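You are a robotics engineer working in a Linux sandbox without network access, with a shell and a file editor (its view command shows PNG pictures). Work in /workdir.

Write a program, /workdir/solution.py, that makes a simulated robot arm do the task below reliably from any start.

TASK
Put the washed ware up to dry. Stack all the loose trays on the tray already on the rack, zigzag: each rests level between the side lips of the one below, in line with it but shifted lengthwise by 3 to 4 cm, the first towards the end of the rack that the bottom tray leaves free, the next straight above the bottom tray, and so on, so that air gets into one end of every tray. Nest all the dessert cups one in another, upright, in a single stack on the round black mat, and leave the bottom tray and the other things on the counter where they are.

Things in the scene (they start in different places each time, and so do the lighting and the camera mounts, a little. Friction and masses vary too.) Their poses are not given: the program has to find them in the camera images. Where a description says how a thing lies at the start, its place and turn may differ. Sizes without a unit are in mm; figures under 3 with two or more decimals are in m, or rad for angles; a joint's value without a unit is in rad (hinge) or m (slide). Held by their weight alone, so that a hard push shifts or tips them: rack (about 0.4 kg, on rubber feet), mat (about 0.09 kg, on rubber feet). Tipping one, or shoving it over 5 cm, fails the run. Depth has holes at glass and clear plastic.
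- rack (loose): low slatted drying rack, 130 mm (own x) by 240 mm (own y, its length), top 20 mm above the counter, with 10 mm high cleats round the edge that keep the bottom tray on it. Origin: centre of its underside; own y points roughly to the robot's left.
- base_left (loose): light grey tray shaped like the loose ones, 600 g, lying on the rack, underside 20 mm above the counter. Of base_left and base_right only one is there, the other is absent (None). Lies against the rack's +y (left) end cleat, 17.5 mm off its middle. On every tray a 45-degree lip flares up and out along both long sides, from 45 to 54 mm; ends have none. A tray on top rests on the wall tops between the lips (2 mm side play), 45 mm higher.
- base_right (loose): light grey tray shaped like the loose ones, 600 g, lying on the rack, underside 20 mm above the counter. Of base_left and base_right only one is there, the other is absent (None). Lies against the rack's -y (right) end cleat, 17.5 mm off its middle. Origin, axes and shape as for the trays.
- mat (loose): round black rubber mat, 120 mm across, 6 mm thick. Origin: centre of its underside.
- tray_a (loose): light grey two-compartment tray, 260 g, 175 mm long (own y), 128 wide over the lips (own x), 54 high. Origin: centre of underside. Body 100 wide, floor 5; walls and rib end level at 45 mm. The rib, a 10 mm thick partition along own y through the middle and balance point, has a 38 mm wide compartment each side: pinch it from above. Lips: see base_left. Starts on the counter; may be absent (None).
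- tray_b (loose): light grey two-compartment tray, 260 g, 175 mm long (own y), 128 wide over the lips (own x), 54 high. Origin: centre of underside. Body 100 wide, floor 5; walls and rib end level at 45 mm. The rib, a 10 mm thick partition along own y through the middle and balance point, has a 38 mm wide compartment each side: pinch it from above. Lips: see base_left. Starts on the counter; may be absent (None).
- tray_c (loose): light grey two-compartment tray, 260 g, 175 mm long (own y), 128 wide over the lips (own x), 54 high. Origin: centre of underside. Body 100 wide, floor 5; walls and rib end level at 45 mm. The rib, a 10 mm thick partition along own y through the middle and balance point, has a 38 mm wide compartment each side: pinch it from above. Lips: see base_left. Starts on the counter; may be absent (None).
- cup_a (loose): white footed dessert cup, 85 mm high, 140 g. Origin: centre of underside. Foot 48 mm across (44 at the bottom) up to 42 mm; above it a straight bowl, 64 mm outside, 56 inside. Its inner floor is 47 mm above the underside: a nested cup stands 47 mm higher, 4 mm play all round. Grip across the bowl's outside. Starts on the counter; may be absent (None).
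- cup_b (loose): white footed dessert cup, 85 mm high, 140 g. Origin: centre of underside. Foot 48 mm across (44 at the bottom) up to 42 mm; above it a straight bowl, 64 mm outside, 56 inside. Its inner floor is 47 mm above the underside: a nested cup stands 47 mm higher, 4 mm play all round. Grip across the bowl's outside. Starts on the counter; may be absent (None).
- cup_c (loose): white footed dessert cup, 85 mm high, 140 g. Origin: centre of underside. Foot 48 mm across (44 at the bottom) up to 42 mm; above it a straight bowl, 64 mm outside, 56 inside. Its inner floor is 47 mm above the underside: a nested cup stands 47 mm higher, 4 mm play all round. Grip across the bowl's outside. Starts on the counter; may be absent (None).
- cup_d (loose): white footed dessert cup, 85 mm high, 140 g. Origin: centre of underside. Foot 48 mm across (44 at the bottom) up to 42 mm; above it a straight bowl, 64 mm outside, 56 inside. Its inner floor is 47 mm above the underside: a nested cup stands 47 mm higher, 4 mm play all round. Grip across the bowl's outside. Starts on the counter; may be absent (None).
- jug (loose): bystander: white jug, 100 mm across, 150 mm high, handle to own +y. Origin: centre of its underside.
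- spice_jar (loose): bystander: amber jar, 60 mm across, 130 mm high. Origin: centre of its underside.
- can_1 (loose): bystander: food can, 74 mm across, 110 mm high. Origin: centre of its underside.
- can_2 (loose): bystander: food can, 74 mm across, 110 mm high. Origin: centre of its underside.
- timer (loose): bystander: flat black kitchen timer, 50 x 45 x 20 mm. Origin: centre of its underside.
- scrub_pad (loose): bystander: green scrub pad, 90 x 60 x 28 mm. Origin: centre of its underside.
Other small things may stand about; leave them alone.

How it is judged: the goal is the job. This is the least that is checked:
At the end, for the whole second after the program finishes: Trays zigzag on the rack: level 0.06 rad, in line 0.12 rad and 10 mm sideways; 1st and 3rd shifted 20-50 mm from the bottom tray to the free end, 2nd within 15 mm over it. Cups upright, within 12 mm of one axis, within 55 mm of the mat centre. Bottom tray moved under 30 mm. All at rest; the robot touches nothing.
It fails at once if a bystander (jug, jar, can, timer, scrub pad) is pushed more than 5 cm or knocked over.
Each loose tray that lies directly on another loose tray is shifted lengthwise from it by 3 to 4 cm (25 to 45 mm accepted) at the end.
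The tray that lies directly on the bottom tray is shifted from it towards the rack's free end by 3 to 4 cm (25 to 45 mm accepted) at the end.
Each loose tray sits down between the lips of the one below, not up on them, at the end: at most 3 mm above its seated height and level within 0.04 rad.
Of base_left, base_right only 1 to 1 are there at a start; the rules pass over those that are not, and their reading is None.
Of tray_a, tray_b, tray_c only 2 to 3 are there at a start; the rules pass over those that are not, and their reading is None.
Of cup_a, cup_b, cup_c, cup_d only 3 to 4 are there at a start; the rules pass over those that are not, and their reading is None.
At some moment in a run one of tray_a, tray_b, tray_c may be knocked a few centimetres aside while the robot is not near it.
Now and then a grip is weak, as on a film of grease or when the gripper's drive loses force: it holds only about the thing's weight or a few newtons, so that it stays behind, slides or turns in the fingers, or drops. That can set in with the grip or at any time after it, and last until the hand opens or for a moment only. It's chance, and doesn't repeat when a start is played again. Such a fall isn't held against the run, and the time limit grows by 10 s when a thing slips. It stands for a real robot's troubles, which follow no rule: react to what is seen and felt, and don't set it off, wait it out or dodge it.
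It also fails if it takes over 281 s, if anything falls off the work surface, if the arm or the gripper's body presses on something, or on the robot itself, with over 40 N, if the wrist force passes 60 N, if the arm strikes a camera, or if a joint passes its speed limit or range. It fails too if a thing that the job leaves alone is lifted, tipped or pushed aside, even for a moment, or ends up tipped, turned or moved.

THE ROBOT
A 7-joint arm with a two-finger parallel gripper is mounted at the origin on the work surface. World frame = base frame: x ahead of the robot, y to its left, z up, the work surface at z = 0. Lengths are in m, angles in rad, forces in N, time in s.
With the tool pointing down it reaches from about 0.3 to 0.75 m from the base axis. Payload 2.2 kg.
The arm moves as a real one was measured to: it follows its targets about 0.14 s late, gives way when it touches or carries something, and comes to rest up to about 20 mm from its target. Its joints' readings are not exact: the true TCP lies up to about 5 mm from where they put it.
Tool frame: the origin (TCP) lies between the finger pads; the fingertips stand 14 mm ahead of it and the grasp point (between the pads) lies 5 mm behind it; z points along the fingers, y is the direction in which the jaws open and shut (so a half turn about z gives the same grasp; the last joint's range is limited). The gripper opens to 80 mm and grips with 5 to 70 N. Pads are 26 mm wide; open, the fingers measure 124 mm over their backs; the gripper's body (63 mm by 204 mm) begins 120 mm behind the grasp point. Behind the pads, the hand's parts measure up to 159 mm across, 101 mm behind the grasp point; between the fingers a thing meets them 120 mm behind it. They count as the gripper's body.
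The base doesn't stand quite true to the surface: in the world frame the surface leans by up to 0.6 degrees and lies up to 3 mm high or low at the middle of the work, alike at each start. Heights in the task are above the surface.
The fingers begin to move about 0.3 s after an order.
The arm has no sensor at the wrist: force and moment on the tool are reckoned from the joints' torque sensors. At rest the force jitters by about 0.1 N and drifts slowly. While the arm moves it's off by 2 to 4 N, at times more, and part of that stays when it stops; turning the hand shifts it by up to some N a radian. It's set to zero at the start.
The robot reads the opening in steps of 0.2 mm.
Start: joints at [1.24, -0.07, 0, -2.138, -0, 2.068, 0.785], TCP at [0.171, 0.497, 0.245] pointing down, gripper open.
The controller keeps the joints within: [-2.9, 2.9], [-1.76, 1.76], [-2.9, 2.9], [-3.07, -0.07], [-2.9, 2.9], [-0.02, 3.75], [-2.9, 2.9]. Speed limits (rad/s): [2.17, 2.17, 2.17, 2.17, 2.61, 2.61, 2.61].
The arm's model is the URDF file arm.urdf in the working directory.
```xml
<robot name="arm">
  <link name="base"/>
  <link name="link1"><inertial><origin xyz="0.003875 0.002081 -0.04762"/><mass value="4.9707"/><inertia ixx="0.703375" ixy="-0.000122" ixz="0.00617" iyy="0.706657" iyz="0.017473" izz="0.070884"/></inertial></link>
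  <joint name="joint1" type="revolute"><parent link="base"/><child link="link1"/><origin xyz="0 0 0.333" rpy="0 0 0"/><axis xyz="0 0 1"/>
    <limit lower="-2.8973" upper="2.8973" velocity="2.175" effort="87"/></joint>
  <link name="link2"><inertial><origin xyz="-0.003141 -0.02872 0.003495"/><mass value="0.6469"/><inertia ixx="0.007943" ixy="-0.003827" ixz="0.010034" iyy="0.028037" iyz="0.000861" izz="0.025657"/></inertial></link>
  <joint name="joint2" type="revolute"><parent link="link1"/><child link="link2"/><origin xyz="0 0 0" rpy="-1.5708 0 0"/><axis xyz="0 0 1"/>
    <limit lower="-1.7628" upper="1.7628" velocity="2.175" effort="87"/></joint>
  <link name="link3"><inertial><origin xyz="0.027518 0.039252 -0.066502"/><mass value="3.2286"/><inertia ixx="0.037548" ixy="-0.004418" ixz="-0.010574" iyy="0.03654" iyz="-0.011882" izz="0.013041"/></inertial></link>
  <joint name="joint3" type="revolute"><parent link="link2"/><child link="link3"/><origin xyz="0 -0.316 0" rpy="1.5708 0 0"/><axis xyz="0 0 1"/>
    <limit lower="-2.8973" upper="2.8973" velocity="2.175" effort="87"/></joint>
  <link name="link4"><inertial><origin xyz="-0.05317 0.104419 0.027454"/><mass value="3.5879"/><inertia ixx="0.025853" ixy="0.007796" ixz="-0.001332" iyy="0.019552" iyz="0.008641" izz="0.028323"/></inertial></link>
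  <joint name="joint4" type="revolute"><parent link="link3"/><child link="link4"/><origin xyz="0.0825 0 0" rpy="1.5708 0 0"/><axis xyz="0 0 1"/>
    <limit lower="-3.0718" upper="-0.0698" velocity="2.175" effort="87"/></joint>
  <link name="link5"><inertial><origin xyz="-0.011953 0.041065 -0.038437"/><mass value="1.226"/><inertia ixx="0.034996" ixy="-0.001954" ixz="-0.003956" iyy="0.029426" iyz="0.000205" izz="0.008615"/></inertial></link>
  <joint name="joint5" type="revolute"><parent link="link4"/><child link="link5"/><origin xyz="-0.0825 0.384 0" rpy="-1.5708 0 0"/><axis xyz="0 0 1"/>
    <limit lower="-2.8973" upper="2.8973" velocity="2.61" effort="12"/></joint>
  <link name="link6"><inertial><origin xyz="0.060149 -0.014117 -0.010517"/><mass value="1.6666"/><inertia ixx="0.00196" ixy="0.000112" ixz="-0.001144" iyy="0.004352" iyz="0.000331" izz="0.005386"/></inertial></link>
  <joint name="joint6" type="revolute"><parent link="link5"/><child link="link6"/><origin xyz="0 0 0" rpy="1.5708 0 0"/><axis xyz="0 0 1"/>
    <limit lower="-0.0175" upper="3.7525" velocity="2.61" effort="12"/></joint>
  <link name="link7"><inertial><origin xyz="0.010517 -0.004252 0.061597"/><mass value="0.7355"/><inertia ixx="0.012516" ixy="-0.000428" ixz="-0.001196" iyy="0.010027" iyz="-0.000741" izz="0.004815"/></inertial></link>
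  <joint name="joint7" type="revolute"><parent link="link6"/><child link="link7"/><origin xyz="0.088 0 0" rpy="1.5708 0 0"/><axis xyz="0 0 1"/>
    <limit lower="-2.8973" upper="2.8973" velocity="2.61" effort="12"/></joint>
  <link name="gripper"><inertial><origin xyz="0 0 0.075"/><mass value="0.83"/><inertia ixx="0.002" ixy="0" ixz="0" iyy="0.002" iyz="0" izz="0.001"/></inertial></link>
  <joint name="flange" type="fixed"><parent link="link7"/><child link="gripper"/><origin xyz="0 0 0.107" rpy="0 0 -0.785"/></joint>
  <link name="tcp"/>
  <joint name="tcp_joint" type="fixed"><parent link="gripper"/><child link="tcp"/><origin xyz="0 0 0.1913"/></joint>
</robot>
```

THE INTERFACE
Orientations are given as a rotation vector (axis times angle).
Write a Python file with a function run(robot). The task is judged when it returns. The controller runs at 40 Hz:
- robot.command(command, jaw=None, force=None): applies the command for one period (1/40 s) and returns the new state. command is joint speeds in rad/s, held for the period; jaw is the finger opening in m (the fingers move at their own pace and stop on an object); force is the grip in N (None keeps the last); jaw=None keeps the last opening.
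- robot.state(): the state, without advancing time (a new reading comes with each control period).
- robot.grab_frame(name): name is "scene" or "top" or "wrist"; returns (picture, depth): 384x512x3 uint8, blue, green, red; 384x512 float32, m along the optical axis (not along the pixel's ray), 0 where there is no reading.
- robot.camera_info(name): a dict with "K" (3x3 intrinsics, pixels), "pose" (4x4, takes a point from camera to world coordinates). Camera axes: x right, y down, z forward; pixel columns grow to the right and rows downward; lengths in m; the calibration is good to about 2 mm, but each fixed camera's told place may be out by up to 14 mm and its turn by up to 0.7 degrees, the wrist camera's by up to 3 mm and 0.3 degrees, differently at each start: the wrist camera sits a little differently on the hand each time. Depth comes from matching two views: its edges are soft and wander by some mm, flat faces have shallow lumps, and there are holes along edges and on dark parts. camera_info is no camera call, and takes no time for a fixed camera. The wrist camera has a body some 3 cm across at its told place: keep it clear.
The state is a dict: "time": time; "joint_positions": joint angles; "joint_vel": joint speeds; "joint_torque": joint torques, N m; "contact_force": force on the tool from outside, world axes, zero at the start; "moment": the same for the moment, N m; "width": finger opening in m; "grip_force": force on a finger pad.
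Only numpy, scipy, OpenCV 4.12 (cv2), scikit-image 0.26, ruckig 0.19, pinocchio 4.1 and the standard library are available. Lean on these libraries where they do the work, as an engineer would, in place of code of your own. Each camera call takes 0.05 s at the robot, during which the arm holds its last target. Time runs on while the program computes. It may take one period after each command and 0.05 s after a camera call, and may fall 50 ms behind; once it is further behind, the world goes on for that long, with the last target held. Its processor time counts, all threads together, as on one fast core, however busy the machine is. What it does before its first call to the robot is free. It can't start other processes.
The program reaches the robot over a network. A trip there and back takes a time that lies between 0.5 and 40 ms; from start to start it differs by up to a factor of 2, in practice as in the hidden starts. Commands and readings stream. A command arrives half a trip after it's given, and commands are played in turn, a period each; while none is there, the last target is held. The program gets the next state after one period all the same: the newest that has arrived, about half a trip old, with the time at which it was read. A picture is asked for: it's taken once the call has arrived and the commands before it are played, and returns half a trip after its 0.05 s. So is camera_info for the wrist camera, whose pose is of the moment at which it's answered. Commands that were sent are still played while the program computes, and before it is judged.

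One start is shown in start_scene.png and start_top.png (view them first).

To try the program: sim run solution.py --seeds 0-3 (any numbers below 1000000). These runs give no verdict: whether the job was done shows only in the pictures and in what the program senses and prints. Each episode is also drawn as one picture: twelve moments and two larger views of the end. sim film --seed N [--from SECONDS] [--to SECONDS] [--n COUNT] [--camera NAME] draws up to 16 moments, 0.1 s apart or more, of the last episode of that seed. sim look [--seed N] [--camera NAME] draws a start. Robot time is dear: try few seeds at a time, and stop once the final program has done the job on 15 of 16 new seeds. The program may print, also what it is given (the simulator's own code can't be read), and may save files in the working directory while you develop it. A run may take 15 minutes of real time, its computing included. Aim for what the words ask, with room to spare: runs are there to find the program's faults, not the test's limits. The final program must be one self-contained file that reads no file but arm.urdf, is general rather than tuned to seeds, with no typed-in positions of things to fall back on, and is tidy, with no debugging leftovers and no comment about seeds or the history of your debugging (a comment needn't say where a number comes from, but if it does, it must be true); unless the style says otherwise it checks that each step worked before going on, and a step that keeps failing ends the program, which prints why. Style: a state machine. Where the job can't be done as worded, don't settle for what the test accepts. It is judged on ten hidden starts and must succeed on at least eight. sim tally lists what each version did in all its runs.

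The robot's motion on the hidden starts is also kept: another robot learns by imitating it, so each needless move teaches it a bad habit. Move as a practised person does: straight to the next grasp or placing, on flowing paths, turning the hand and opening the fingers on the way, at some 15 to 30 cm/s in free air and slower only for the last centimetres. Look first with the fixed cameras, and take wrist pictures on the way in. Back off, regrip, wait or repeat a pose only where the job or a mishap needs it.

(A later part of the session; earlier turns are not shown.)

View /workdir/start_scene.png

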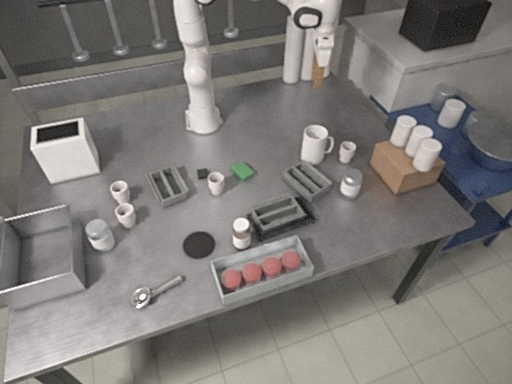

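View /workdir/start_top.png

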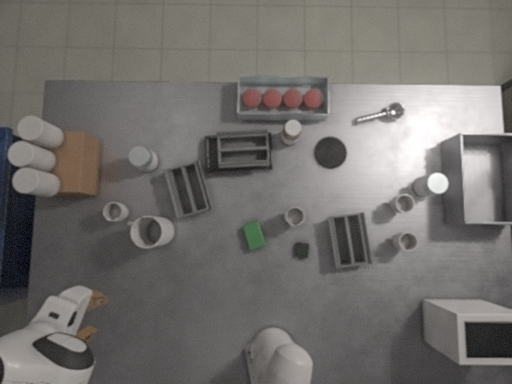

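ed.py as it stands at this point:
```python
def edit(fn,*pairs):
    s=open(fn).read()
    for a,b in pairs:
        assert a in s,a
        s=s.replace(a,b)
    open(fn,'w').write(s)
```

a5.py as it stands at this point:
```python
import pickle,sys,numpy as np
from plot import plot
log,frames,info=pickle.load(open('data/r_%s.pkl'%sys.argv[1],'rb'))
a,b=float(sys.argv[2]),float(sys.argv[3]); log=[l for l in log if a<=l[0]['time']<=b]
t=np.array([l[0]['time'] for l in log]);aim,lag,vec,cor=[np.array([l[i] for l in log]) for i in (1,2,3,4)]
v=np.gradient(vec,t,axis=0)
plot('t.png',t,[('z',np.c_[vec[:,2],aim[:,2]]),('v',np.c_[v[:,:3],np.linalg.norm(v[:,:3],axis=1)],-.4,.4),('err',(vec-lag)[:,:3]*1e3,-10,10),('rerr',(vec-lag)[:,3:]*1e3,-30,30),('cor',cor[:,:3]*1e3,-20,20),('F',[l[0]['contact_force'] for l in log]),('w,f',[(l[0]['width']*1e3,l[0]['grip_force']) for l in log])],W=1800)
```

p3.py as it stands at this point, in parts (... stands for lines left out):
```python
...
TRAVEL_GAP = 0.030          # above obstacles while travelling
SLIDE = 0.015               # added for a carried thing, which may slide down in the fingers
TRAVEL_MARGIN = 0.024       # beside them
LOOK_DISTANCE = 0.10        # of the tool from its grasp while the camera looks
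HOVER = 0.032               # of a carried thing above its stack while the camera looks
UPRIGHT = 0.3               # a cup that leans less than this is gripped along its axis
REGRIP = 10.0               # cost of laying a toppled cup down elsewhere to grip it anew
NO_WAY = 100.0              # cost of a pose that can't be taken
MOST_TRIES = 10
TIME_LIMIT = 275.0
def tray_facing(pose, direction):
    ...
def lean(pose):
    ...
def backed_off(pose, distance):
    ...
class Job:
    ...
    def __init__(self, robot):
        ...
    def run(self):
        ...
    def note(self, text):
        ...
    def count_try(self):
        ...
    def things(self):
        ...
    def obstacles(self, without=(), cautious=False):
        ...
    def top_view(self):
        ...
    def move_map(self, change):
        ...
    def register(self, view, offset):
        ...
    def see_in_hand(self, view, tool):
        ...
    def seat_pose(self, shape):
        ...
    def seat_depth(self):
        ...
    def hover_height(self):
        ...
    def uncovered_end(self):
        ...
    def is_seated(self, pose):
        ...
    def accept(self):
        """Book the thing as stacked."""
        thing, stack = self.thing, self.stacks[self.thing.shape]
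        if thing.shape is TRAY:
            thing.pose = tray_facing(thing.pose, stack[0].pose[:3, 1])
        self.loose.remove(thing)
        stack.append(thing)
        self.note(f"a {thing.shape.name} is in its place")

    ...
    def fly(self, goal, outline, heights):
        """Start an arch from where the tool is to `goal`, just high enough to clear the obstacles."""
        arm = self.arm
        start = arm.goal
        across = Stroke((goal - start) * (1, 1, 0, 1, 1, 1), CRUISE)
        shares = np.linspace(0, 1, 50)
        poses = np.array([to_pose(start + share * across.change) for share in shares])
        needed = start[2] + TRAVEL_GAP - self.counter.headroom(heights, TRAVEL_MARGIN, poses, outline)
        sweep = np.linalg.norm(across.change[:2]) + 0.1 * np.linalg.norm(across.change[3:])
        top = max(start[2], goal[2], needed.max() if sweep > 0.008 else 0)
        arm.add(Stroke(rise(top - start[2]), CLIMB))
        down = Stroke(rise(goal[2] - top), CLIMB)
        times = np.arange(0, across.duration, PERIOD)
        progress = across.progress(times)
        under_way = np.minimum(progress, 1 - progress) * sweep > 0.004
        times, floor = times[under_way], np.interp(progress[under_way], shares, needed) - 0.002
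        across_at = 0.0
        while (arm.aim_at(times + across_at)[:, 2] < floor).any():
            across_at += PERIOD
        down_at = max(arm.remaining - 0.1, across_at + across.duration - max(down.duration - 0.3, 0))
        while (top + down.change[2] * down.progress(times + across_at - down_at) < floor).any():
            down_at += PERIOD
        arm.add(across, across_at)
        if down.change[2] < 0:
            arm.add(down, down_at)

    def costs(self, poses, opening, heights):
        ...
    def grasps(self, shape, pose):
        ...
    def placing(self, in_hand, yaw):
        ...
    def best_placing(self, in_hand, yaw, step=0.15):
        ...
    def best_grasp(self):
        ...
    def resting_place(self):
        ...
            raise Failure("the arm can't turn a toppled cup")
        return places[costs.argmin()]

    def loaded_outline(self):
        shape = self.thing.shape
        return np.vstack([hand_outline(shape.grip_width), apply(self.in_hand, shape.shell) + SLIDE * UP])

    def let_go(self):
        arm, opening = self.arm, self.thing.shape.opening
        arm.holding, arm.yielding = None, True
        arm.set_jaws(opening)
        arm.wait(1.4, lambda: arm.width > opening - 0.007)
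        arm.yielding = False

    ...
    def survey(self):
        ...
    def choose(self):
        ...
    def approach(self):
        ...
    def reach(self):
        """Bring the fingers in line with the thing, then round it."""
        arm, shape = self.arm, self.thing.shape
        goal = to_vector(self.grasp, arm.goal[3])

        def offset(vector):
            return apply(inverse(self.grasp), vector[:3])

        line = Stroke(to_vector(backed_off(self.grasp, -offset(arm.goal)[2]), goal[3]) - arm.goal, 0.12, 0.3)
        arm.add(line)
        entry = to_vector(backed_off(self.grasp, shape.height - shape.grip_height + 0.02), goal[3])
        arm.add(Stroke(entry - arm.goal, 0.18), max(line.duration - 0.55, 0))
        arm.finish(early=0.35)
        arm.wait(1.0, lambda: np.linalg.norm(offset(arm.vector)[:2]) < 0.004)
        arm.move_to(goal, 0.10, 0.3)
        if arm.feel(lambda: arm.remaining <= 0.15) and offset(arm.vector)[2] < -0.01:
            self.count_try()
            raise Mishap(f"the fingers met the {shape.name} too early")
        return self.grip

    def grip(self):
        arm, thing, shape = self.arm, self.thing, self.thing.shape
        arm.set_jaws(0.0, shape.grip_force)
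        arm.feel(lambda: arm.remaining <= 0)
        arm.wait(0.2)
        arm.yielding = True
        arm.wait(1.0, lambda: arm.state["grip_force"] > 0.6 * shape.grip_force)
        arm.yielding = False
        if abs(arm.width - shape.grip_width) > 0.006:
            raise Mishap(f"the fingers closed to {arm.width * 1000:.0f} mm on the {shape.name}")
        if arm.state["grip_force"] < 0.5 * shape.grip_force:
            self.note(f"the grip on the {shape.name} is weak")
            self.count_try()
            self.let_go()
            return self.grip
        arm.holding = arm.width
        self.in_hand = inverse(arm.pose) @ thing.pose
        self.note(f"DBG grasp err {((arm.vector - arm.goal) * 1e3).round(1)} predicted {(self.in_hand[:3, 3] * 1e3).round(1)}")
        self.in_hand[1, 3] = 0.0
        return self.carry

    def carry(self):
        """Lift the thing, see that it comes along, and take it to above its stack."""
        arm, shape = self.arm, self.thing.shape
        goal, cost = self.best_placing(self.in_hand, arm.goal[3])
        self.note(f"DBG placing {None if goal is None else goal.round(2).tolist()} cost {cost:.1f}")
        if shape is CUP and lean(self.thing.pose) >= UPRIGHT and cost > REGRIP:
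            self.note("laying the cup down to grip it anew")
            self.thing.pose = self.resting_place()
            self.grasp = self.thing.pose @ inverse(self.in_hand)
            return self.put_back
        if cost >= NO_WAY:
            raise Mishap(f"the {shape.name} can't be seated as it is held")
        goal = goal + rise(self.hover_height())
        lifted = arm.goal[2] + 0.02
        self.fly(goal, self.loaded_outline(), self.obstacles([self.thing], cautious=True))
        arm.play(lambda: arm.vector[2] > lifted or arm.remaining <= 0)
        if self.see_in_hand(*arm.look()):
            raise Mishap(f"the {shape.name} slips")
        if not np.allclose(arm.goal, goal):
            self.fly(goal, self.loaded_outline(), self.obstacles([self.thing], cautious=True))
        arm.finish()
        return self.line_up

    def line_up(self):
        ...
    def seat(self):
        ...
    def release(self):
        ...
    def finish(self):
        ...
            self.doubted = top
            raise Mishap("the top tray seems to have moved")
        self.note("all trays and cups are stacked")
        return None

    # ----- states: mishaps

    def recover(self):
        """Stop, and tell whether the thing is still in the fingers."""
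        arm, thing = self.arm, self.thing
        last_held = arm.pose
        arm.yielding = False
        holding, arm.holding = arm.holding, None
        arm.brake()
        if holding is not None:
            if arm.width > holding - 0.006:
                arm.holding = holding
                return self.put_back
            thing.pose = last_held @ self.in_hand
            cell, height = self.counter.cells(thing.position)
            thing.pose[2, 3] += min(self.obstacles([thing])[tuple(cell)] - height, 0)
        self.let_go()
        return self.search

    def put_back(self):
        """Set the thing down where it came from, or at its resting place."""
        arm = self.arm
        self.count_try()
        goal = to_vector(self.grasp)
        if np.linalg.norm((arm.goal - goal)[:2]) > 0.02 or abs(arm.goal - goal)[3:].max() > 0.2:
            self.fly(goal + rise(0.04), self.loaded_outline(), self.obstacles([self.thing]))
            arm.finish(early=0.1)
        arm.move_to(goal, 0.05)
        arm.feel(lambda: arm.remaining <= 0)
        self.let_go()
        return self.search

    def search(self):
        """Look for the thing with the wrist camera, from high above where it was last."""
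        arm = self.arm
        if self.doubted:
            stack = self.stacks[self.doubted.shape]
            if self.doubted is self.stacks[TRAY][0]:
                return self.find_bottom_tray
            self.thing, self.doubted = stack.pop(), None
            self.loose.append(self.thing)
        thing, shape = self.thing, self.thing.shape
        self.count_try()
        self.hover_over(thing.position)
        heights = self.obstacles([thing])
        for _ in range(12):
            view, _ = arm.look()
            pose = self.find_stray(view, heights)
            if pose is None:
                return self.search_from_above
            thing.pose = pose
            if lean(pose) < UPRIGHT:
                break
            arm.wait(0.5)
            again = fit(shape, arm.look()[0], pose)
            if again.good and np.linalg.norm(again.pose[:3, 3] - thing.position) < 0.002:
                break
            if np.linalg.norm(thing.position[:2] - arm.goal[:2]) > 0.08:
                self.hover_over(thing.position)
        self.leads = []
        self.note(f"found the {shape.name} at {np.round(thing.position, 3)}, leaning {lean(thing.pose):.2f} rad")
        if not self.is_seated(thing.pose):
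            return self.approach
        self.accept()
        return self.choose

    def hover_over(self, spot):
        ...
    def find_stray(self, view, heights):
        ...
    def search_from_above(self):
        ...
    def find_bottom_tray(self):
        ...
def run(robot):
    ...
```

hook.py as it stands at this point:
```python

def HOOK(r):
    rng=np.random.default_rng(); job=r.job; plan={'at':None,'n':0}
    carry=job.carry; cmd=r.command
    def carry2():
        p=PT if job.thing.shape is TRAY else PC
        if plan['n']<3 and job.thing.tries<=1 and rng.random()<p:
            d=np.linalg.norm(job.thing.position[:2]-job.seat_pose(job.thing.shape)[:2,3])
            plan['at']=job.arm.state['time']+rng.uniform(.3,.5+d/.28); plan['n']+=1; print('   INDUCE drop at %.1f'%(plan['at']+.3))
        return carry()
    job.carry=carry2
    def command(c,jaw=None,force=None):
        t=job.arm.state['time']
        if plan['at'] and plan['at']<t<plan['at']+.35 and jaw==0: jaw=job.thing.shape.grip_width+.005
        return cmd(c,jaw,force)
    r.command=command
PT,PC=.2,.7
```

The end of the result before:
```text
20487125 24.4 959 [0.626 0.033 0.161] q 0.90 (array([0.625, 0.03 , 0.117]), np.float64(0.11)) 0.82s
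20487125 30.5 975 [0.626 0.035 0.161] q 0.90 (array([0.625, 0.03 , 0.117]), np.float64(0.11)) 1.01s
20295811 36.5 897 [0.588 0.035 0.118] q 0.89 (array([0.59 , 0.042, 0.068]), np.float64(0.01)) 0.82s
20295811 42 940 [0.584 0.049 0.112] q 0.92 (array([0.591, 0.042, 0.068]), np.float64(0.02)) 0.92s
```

```bash
cd /workdir; python3 - <<'E'
from ed import edit
edit('p3.py',("arm.wait(1.0, lambda: np.linalg.norm(offset(arm.vector)[:2]) < 0.004)","arm.wait(1.0, lambda: np.linalg.norm(offset(arm.vector)[:2]) < 0.004 and abs(arm.width - shape.opening) < 0.003)"))
edit('hook.py',("        return carry()\n","""        if job.thing.shape is CUP and lean(job.thing.pose)>1 and not plan.get('st'):
            plan['st']=1; job.best_placing=lambda *a:(None,50)
            try: return carry()
            finally: del job.best_placing
        return carry()
"""),("plan['n']<3","plan['n']<2"),("PT,PC=.2,.7","PT,PC=.15,.8"))
E
cat p1.py p2.py p3.py > mod.py; sed '/^        for h in j.counter.heaps/,$d' a9.py | sed 's/f\[7\]/tw/' > a10.py; cat >> a10.py <<'E'
        j.stacks[TRAY]=[x for x in th if x.shape is TRAY]; j.stacks[CUP]=sorted([x for x in th if x.shape is CUP and np.linalg.norm(x.position[:2]-j.mat[:2])<.04],key=lambda x:x.position[2]); j.loose=[j.thing]
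        j.thing.pose=j.find_stray(v,H); j.arm.goal=to_vector(j.arm.pose); t0=time.time(); g=j.best_grasp(); j.in_hand=inverse(g)@j.thing.pose; print(time.time()-t0)
        p=j.resting_place(); print(p.round(2),to_vector(p@inverse(j.in_hand)).round(2),time.time()-t0); j.thing.pose=p; j.best_grasp()
E
python3 a10.py 19803715:cup:56.5;  cat mod.py rec.py hook.py > devh.py; sim run devh.py --seeds 28-31 > o.txt; grep -v "DBG\|printed\|in its place$" o.txt
```

```text
   0.0 s  found 3 loose trays and 3 cups
  56.5 s  DBG stray quality 0.95
  56.5 s  DBG grasp cup [ 0.306 -0.196  0.03   0.725 -0.7    0.   ] cost 10.1
0.8871865272521973
[[ 0.68  0.63 -0.38  0.38]
 [-0.28 -0.26 -0.92 -0.31]
 [-0.68  0.73 -0.    0.03]
 [ 0.    0.    0.    1.  ]] [ 0.36 -0.36  0.03  1.12  0.87 -0.05] 2.3248291015625
  56.5 s  DBG grasp cup [ 0.354 -0.364  0.031  1.178 -0.85   0.   ] cost 0.4
seed 28: ran (95.09 s, 4.28 s of it while the program computed)
  peaks (forces smoothed over 0.04 s; joint_speed as a share of its limit): {'wrist_N': 7.1, 'joint_speed': 0.73}
    tag 20891908
       0.0 s  found 3 loose trays and 3 cups
       INDUCE drop at 13.8
      14.4 s  the grip was lost
      15.7 s  found the tray at [ 0.571  0.154 -0.   ], leaning 0.02 rad
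      20.5 s  the tray slips
      22.0 s  found the tray at [ 0.57   0.154 -0.001], leaning 0.01 rad
      41.9 s  the cup slips
      44.0 s  found the cup at [ 0.43   0.08  -0.002], leaning 0.02 rad
       INDUCE drop at 54.7
      55.3 s  the cup is not seen in the fingers
      60.2 s  found the cup at [ 0.353 -0.357  0.018], leaning 1.34 rad
      64.7 s  laying the cup down to grip it anew
      72.4 s  found the cup at [0.566 0.283 0.023], leaning 1.37 rad
      93.5 s  all trays and cups are stacked
seed 29: ran (81.22 s, 3.48 s of it while the program computed)
  peaks (forces smoothed over 0.04 s; joint_speed as a share of its limit): {'wrist_N': 9.97, 'joint_speed': 0.71}
    tag 20891441
       0.0 s  found 2 loose trays and 4 cups
       INDUCE drop at 6.5
       7.1 s  the grip was lost
       8.9 s  found the tray at [0.599 0.131 0.071], leaning 0.01 rad
       INDUCE drop at 27.1
      27.7 s  the grip was lost
      31.9 s  found the cup at [0.508 0.011 0.025], leaning 1.34 rad
      35.8 s  laying the cup down to grip it anew
      43.9 s  found the cup at [ 0.559 -0.302  0.026], leaning 1.35 rad
      79.5 s  all trays and cups are stacked
seed 30: ran (75.98 s, 1.4 s of it while the program computed)
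  peaks (forces smoothed over 0.04 s; joint_speed as a share of its limit): {'wrist_N': 6.19, 'joint_speed': 0.69}
    tag 20892026
       0.0 s  found 3 loose trays and 4 cups
       INDUCE drop at 5.1
       5.6 s  the grip was lost
       7.2 s  found the tray at [0.397 0.214 0.001], leaning 0.01 rad
       INDUCE drop at 35.1
      35.0 s  the cup slips
      36.9 s  found the cup at [ 0.495 -0.041  0.001], leaning 0.02 rad
      54.1 s  the cup slips
      56.0 s  found the cup at [ 0.413 -0.482 -0.   ], leaning 0.01 rad
      74.3 s  all trays and cups are stacked
seed 31: ran (84.77 s, 4.17 s of it while the program computed)
  peaks (forces smoothed over 0.04 s; joint_speed as a share of its limit): {'wrist_N': 5.6, 'joint_speed': 0.71}
    tag 20892466
       0.0 s  found 3 loose trays and 3 cups
       INDUCE drop at 32.6
      33.2 s  the grip was lost
      39.6 s  found the cup at [ 0.22  -0.342  0.017], leaning 1.34 rad
      42.9 s  laying the cup down to grip it anew
      49.3 s  found the cup at [ 0.328 -0.211  0.018], leaning 1.35 rad
       INDUCE drop at 69.9
      70.2 s  the cup is not seen in the fingers
      70.4 s  the grip was lost
      73.4 s  found the cup at [ 0.656 -0.269  0.127], leaning 0.68 rad
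      83.1 s  all trays and cups are stacked
seed 28 drawn, picture: /workdir/pics/film_74_28.png
seed 29 drawn, picture: /workdir/pics/film_74_29.png
seed 30 drawn, picture: /workdir/pics/film_74_30.png
seed 31 drawn, picture: /workdir/pics/film_74_31.png
4 run
```

```bash
cd /workdir; grep -B4 "slips" o.txt | cut -c1-140; python3 a5.py 20892026 12 50
```

View /workdir/pics/film_74_31.png

View /workdir/t.png

```text
      18.2 s  DBG seen [-3.2 -0.1  1.4] s 0.95 n 576
      19.7 s  DBG grasp err [ 0.3 -0.2 -1.3  1.2  2.3 -0.1] predicted [ 0.4 -0.1 25.7]
      19.7 s  DBG placing [0.66, -0.09, 0.14, 1.44, -0.0, -0.01] cost 0.7
      20.5 s  DBG in hand [ 3.8 -1.2 52.2] ax [-0.009 -0.001 -1.   ] s 0.98 n 450 w 0.0005 f 0.0
      20.5 s  the tray slips
--
      39.5 s  DBG seen [7.5 2.2 0.3] s 0.91 n 616
      41.1 s  DBG grasp err [ 0.4  0.2 -1.5  0.1  0.  -0.6] predicted [ 0.1  0.4 60.4]
      41.1 s  DBG placing [0.46, -0.21, 0.07, -1.42, -0.0, 0.01] cost 0.0
      41.9 s  DBG in hand [-9.9 -0.7 84.5] ax [-0.002 -0.004 -1.   ] s 0.96 n 776 w 0.0161 f 0.0
      41.9 s  the cup slips
--
      34.3 s  DBG grasp err [ 0.4 -0.7 -1.3 -0.1 -0.2  3.7] predicted [ 0.3  0.9 60.7]
       INDUCE drop at 35.1
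      34.3 s  DBG placing [0.5, -0.3, 0.07, 2.63, 0.0, -0.0] cost 0.6
      35.0 s  DBG in hand [ 2.   0.1 86.9] ax [-0.004  0.    -1.   ] s 0.95 n 655 w 0.0129 f 0.0
      35.0 s  the cup slips
--
      51.9 s  DBG seen [-3.1 -0.   2.7] s 0.94 n 643
      53.4 s  DBG grasp err [ 0.6  0.1 -1.2 -0.9 -0.8 -3.1] predicted [ 0.1 -0.8 60.8]
      53.4 s  DBG placing [0.5, -0.3, 0.16, 1.87, -0.0, -0.01] cost 0.0
      54.1 s  DBG in hand [ 2.9 -0.3 87.2] ax [-0.014  0.006 -1.   ] s 0.98 n 677 w 0.0077 f 0.0
      54.1 s  the cup slips
```

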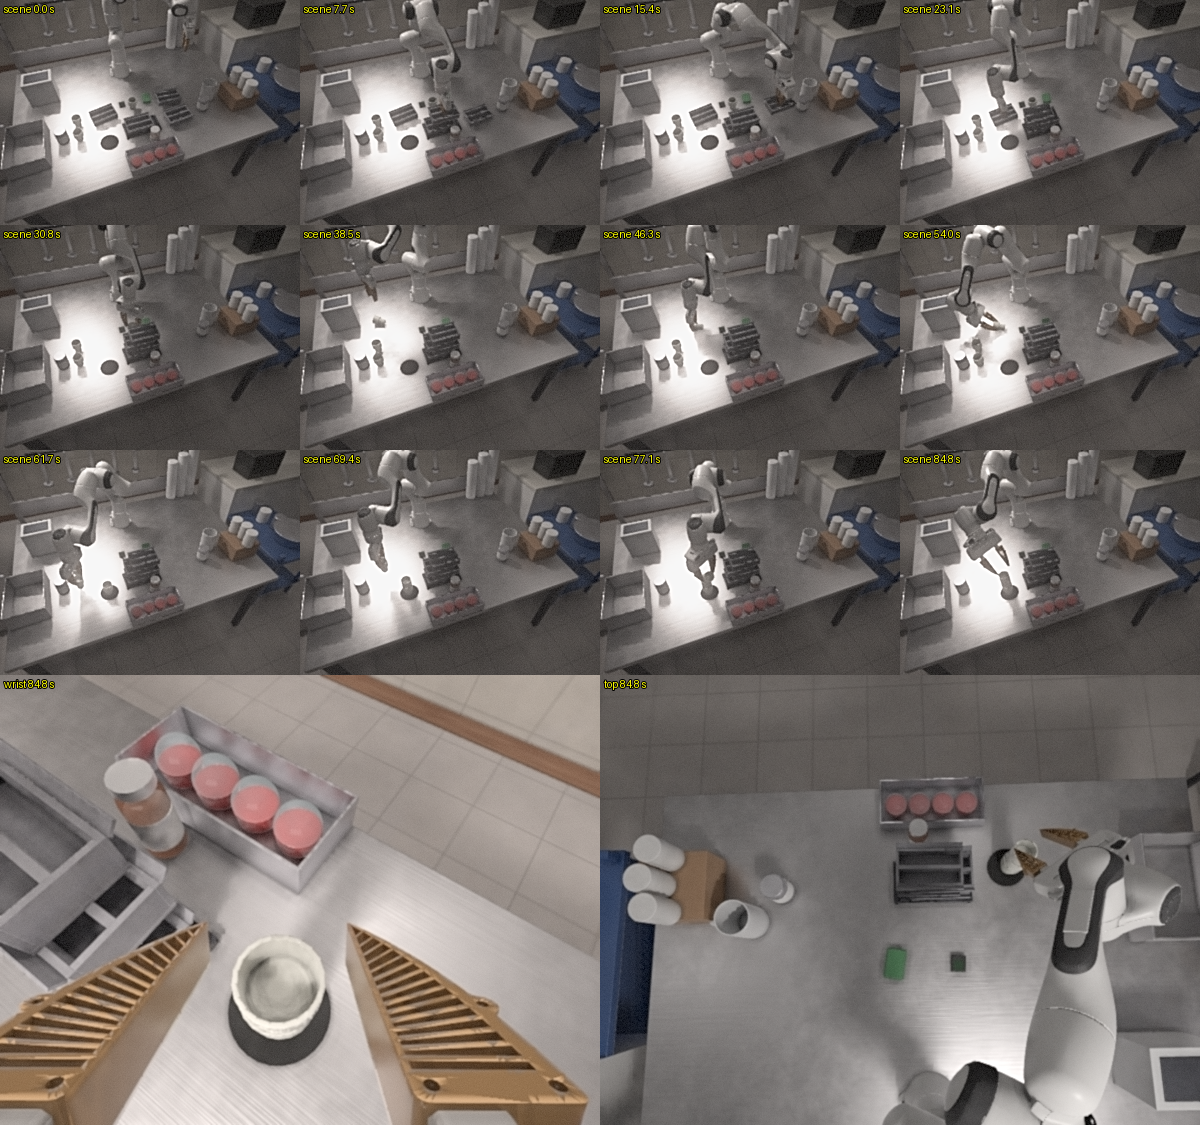

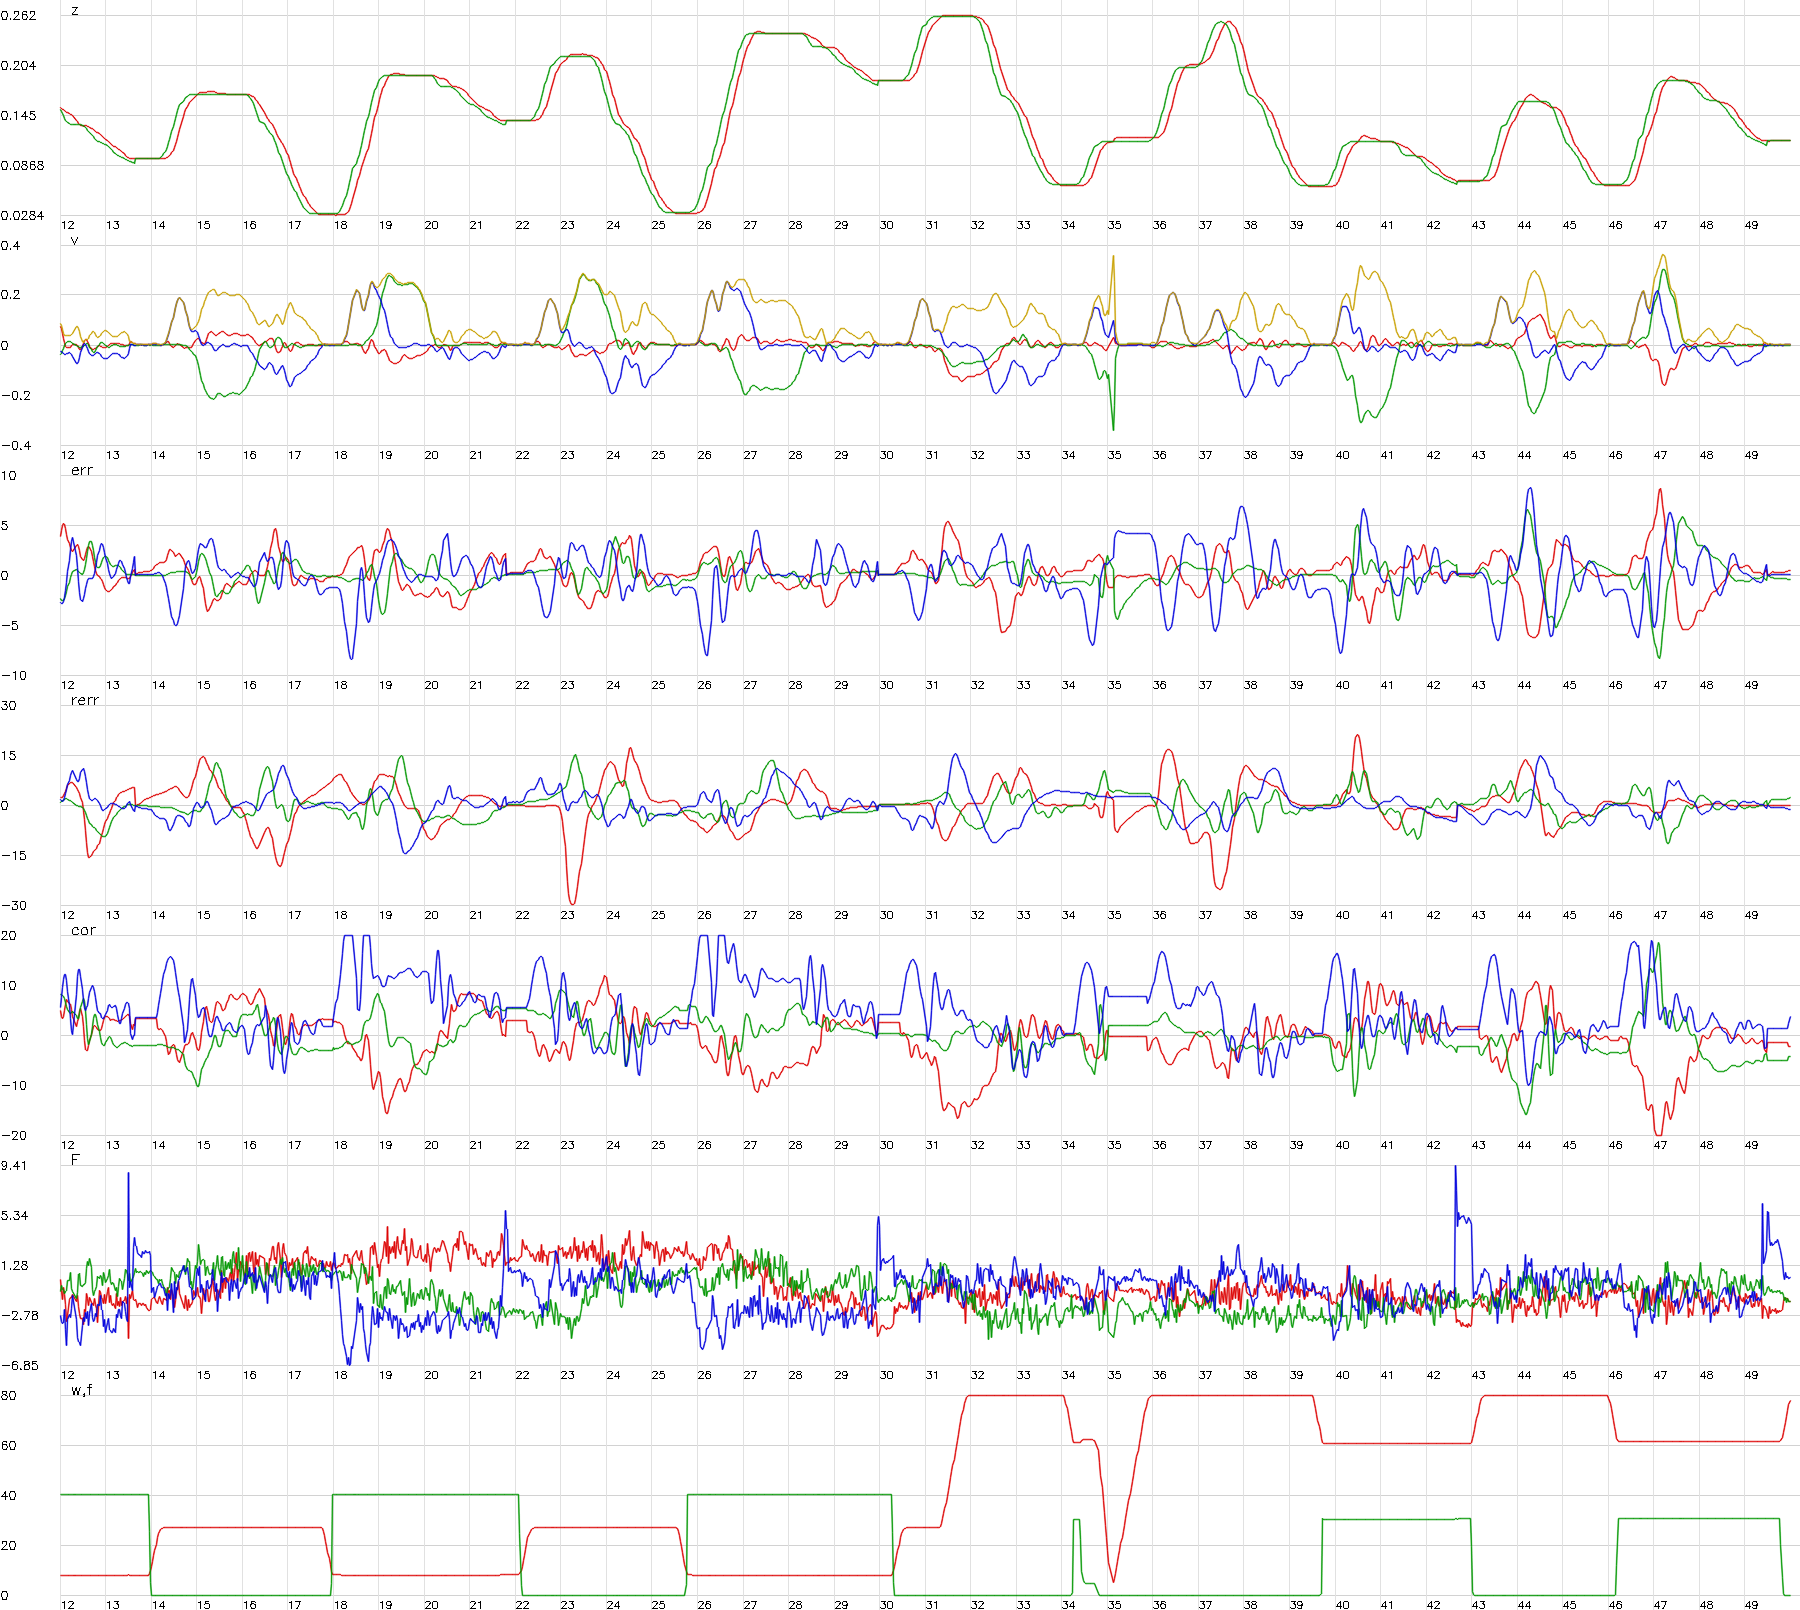

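```bash
cd /workdir; python3 - <<'E'
from ed import edit
def between(fn,a,b,new):
    s=open(fn).read(); i=s.index(a); j=s.index(b,i); open(fn,'w').write(s[:i]+new+s[j:])
edit('p3.py',("""        needed = start[2] + TRAVEL_GAP - self.counter.headroom(heights, TRAVEL_MARGIN, poses, outline)
        sweep = np.linalg.norm(across.change[:2]) + 0.1 * np.linalg.norm(across.change[3:])
""","""        sweep = np.linalg.norm(across.change[:2]) + 0.1 * np.linalg.norm(across.change[3:])
        margin = np.clip(sweep / 4, 0.008, TRAVEL_MARGIN)
        needed = start[2] + TRAVEL_GAP - self.counter.headroom(heights, margin, poses, outline)
"""),
("""        arm.play(lambda: arm.vector[2] > lifted or arm.remaining <= 0)
        if self.see_in_hand(*arm.look()):
""","""        arm.play(lambda: arm.vector[2] > lifted or arm.remaining <= 0 or not self.firm_grip())
        if not self.firm_grip() or self.see_in_hand(*arm.look()):
"""),
('''arm.wait(1.0, lambda: arm.state["grip_force"] > 0.6 * shape.grip_force)''',"arm.wait(1.0, self.firm_grip)"),
('''if arm.state["grip_force"] < 0.5 * shape.grip_force:''',"if not self.firm_grip():"),
("    def let_go(self):",'''    def firm_grip(self):
        return self.arm.state["grip_force"] > 0.4 * self.thing.shape.grip_force

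    def let_go(self):'''),
('''        self.note(f"a {thing.shape.name} is in its place")
''',''),
('''        thing, stack = self.thing, self.stacks[self.thing.shape]
''','''        thing, stack = self.thing, self.stacks[self.thing.shape]
        error = apply(inverse(self.seat_pose(thing.shape)), thing.position)
        self.note(f"a {thing.shape.name} is in its place, to within {np.round(error * 1000, 1)} mm")
'''),
)
between('p3.py',"    def recover(self):","    def search(self):",'''    def recover(self):
        """Stop, and tell whether the thing is still in the fingers, has stayed behind or has fallen."""
        arm, thing = self.arm, self.thing
        last_held, holding = arm.pose, arm.holding
        arm.yielding, arm.holding = False, None
        arm.brake()
        if holding is None:
            self.let_go()
            return self.search
        if arm.width > holding - 0.006:
            arm.holding = holding
            return self.put_back
        arm.set_jaws(thing.shape.opening)
        if np.linalg.norm((last_held - self.grasp)[:3, 3]) < 0.06:
            return self.approach
        thing.pose = last_held @ self.in_hand
        cell, height = self.counter.cells(thing.position)
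        thing.pose[2, 3] += min(self.obstacles([thing])[tuple(cell)] - height, 0)
        return self.search

    def put_back(self):
        """Set the thing down where it came from, or at its resting place."""
        arm = self.arm
        goal = to_vector(self.grasp)
        self.count_try()
        if np.linalg.norm((arm.goal - goal)[:2]) > 0.02 or abs(arm.goal - goal)[3:].max() > 0.2:
            self.fly(goal + rise(0.04), self.loaded_outline(), self.obstacles([self.thing]))
            arm.finish(early=0.1)
        arm.move_to(goal, 0.05)
        arm.feel(lambda: arm.remaining <= 0)
        self.let_go()
        return self.search if self.doubted or lean(self.thing.pose) >= UPRIGHT else self.approach

''')
E
cat p1.py p2.py p3.py > mod.py; sed '/^    for k in range(4)/,$d; /^log,_,_/,/^    if (abs/d; s/\[:30\]//' a8.py > a11.py; cat >> a11.py <<'E'
    cs=[]
    for t in sorted(j.loose,key=lambda t:np.linalg.norm(t.position-j.stacks[TRAY][0].position)):
        j.thing=t; P=j.grasps(CUP,t.pose); c=j.costs(P,.08,j.obstacles([t]))[1]; ih=inverse(P[0])@t.pose
        c2=j.costs([j.placing(ih,y) for y in span(-3.14,3.14,.15)],.08,j.obstacles([t]+j.stacks[CUP]))[1]
        cs.append((round(c.min(),1),round(c2.min(),1))); t.pose=j.seat_pose(CUP); j.accept()
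    if np.max(cs)>.8: print(f,np.array(cs).tolist())
E
python3 a11.py
```

```text
data/g_1799217365290.pkl [[0.0, 0.0], [0.0, 0.0], [3.0, 0.0], [0.0, 0.0]]
data/g_1799217376918.pkl [[0.0, 0.0], [0.0, 0.0], [3.3, 0.0]]
data/g_1799219173458.pkl [[1.7, 0.0], [0.0, 0.0], [0.0, 0.0], [0.0, 0.0]]
data/g_1799219184124.pkl [[1.6, 0.0], [0.0, 0.0], [0.0, 0.0]]
data/g_1799219196959.pkl [[0.0, 0.0], [0.9, 0.0], [0.0, 0.0], [0.0, 0.0]]
```

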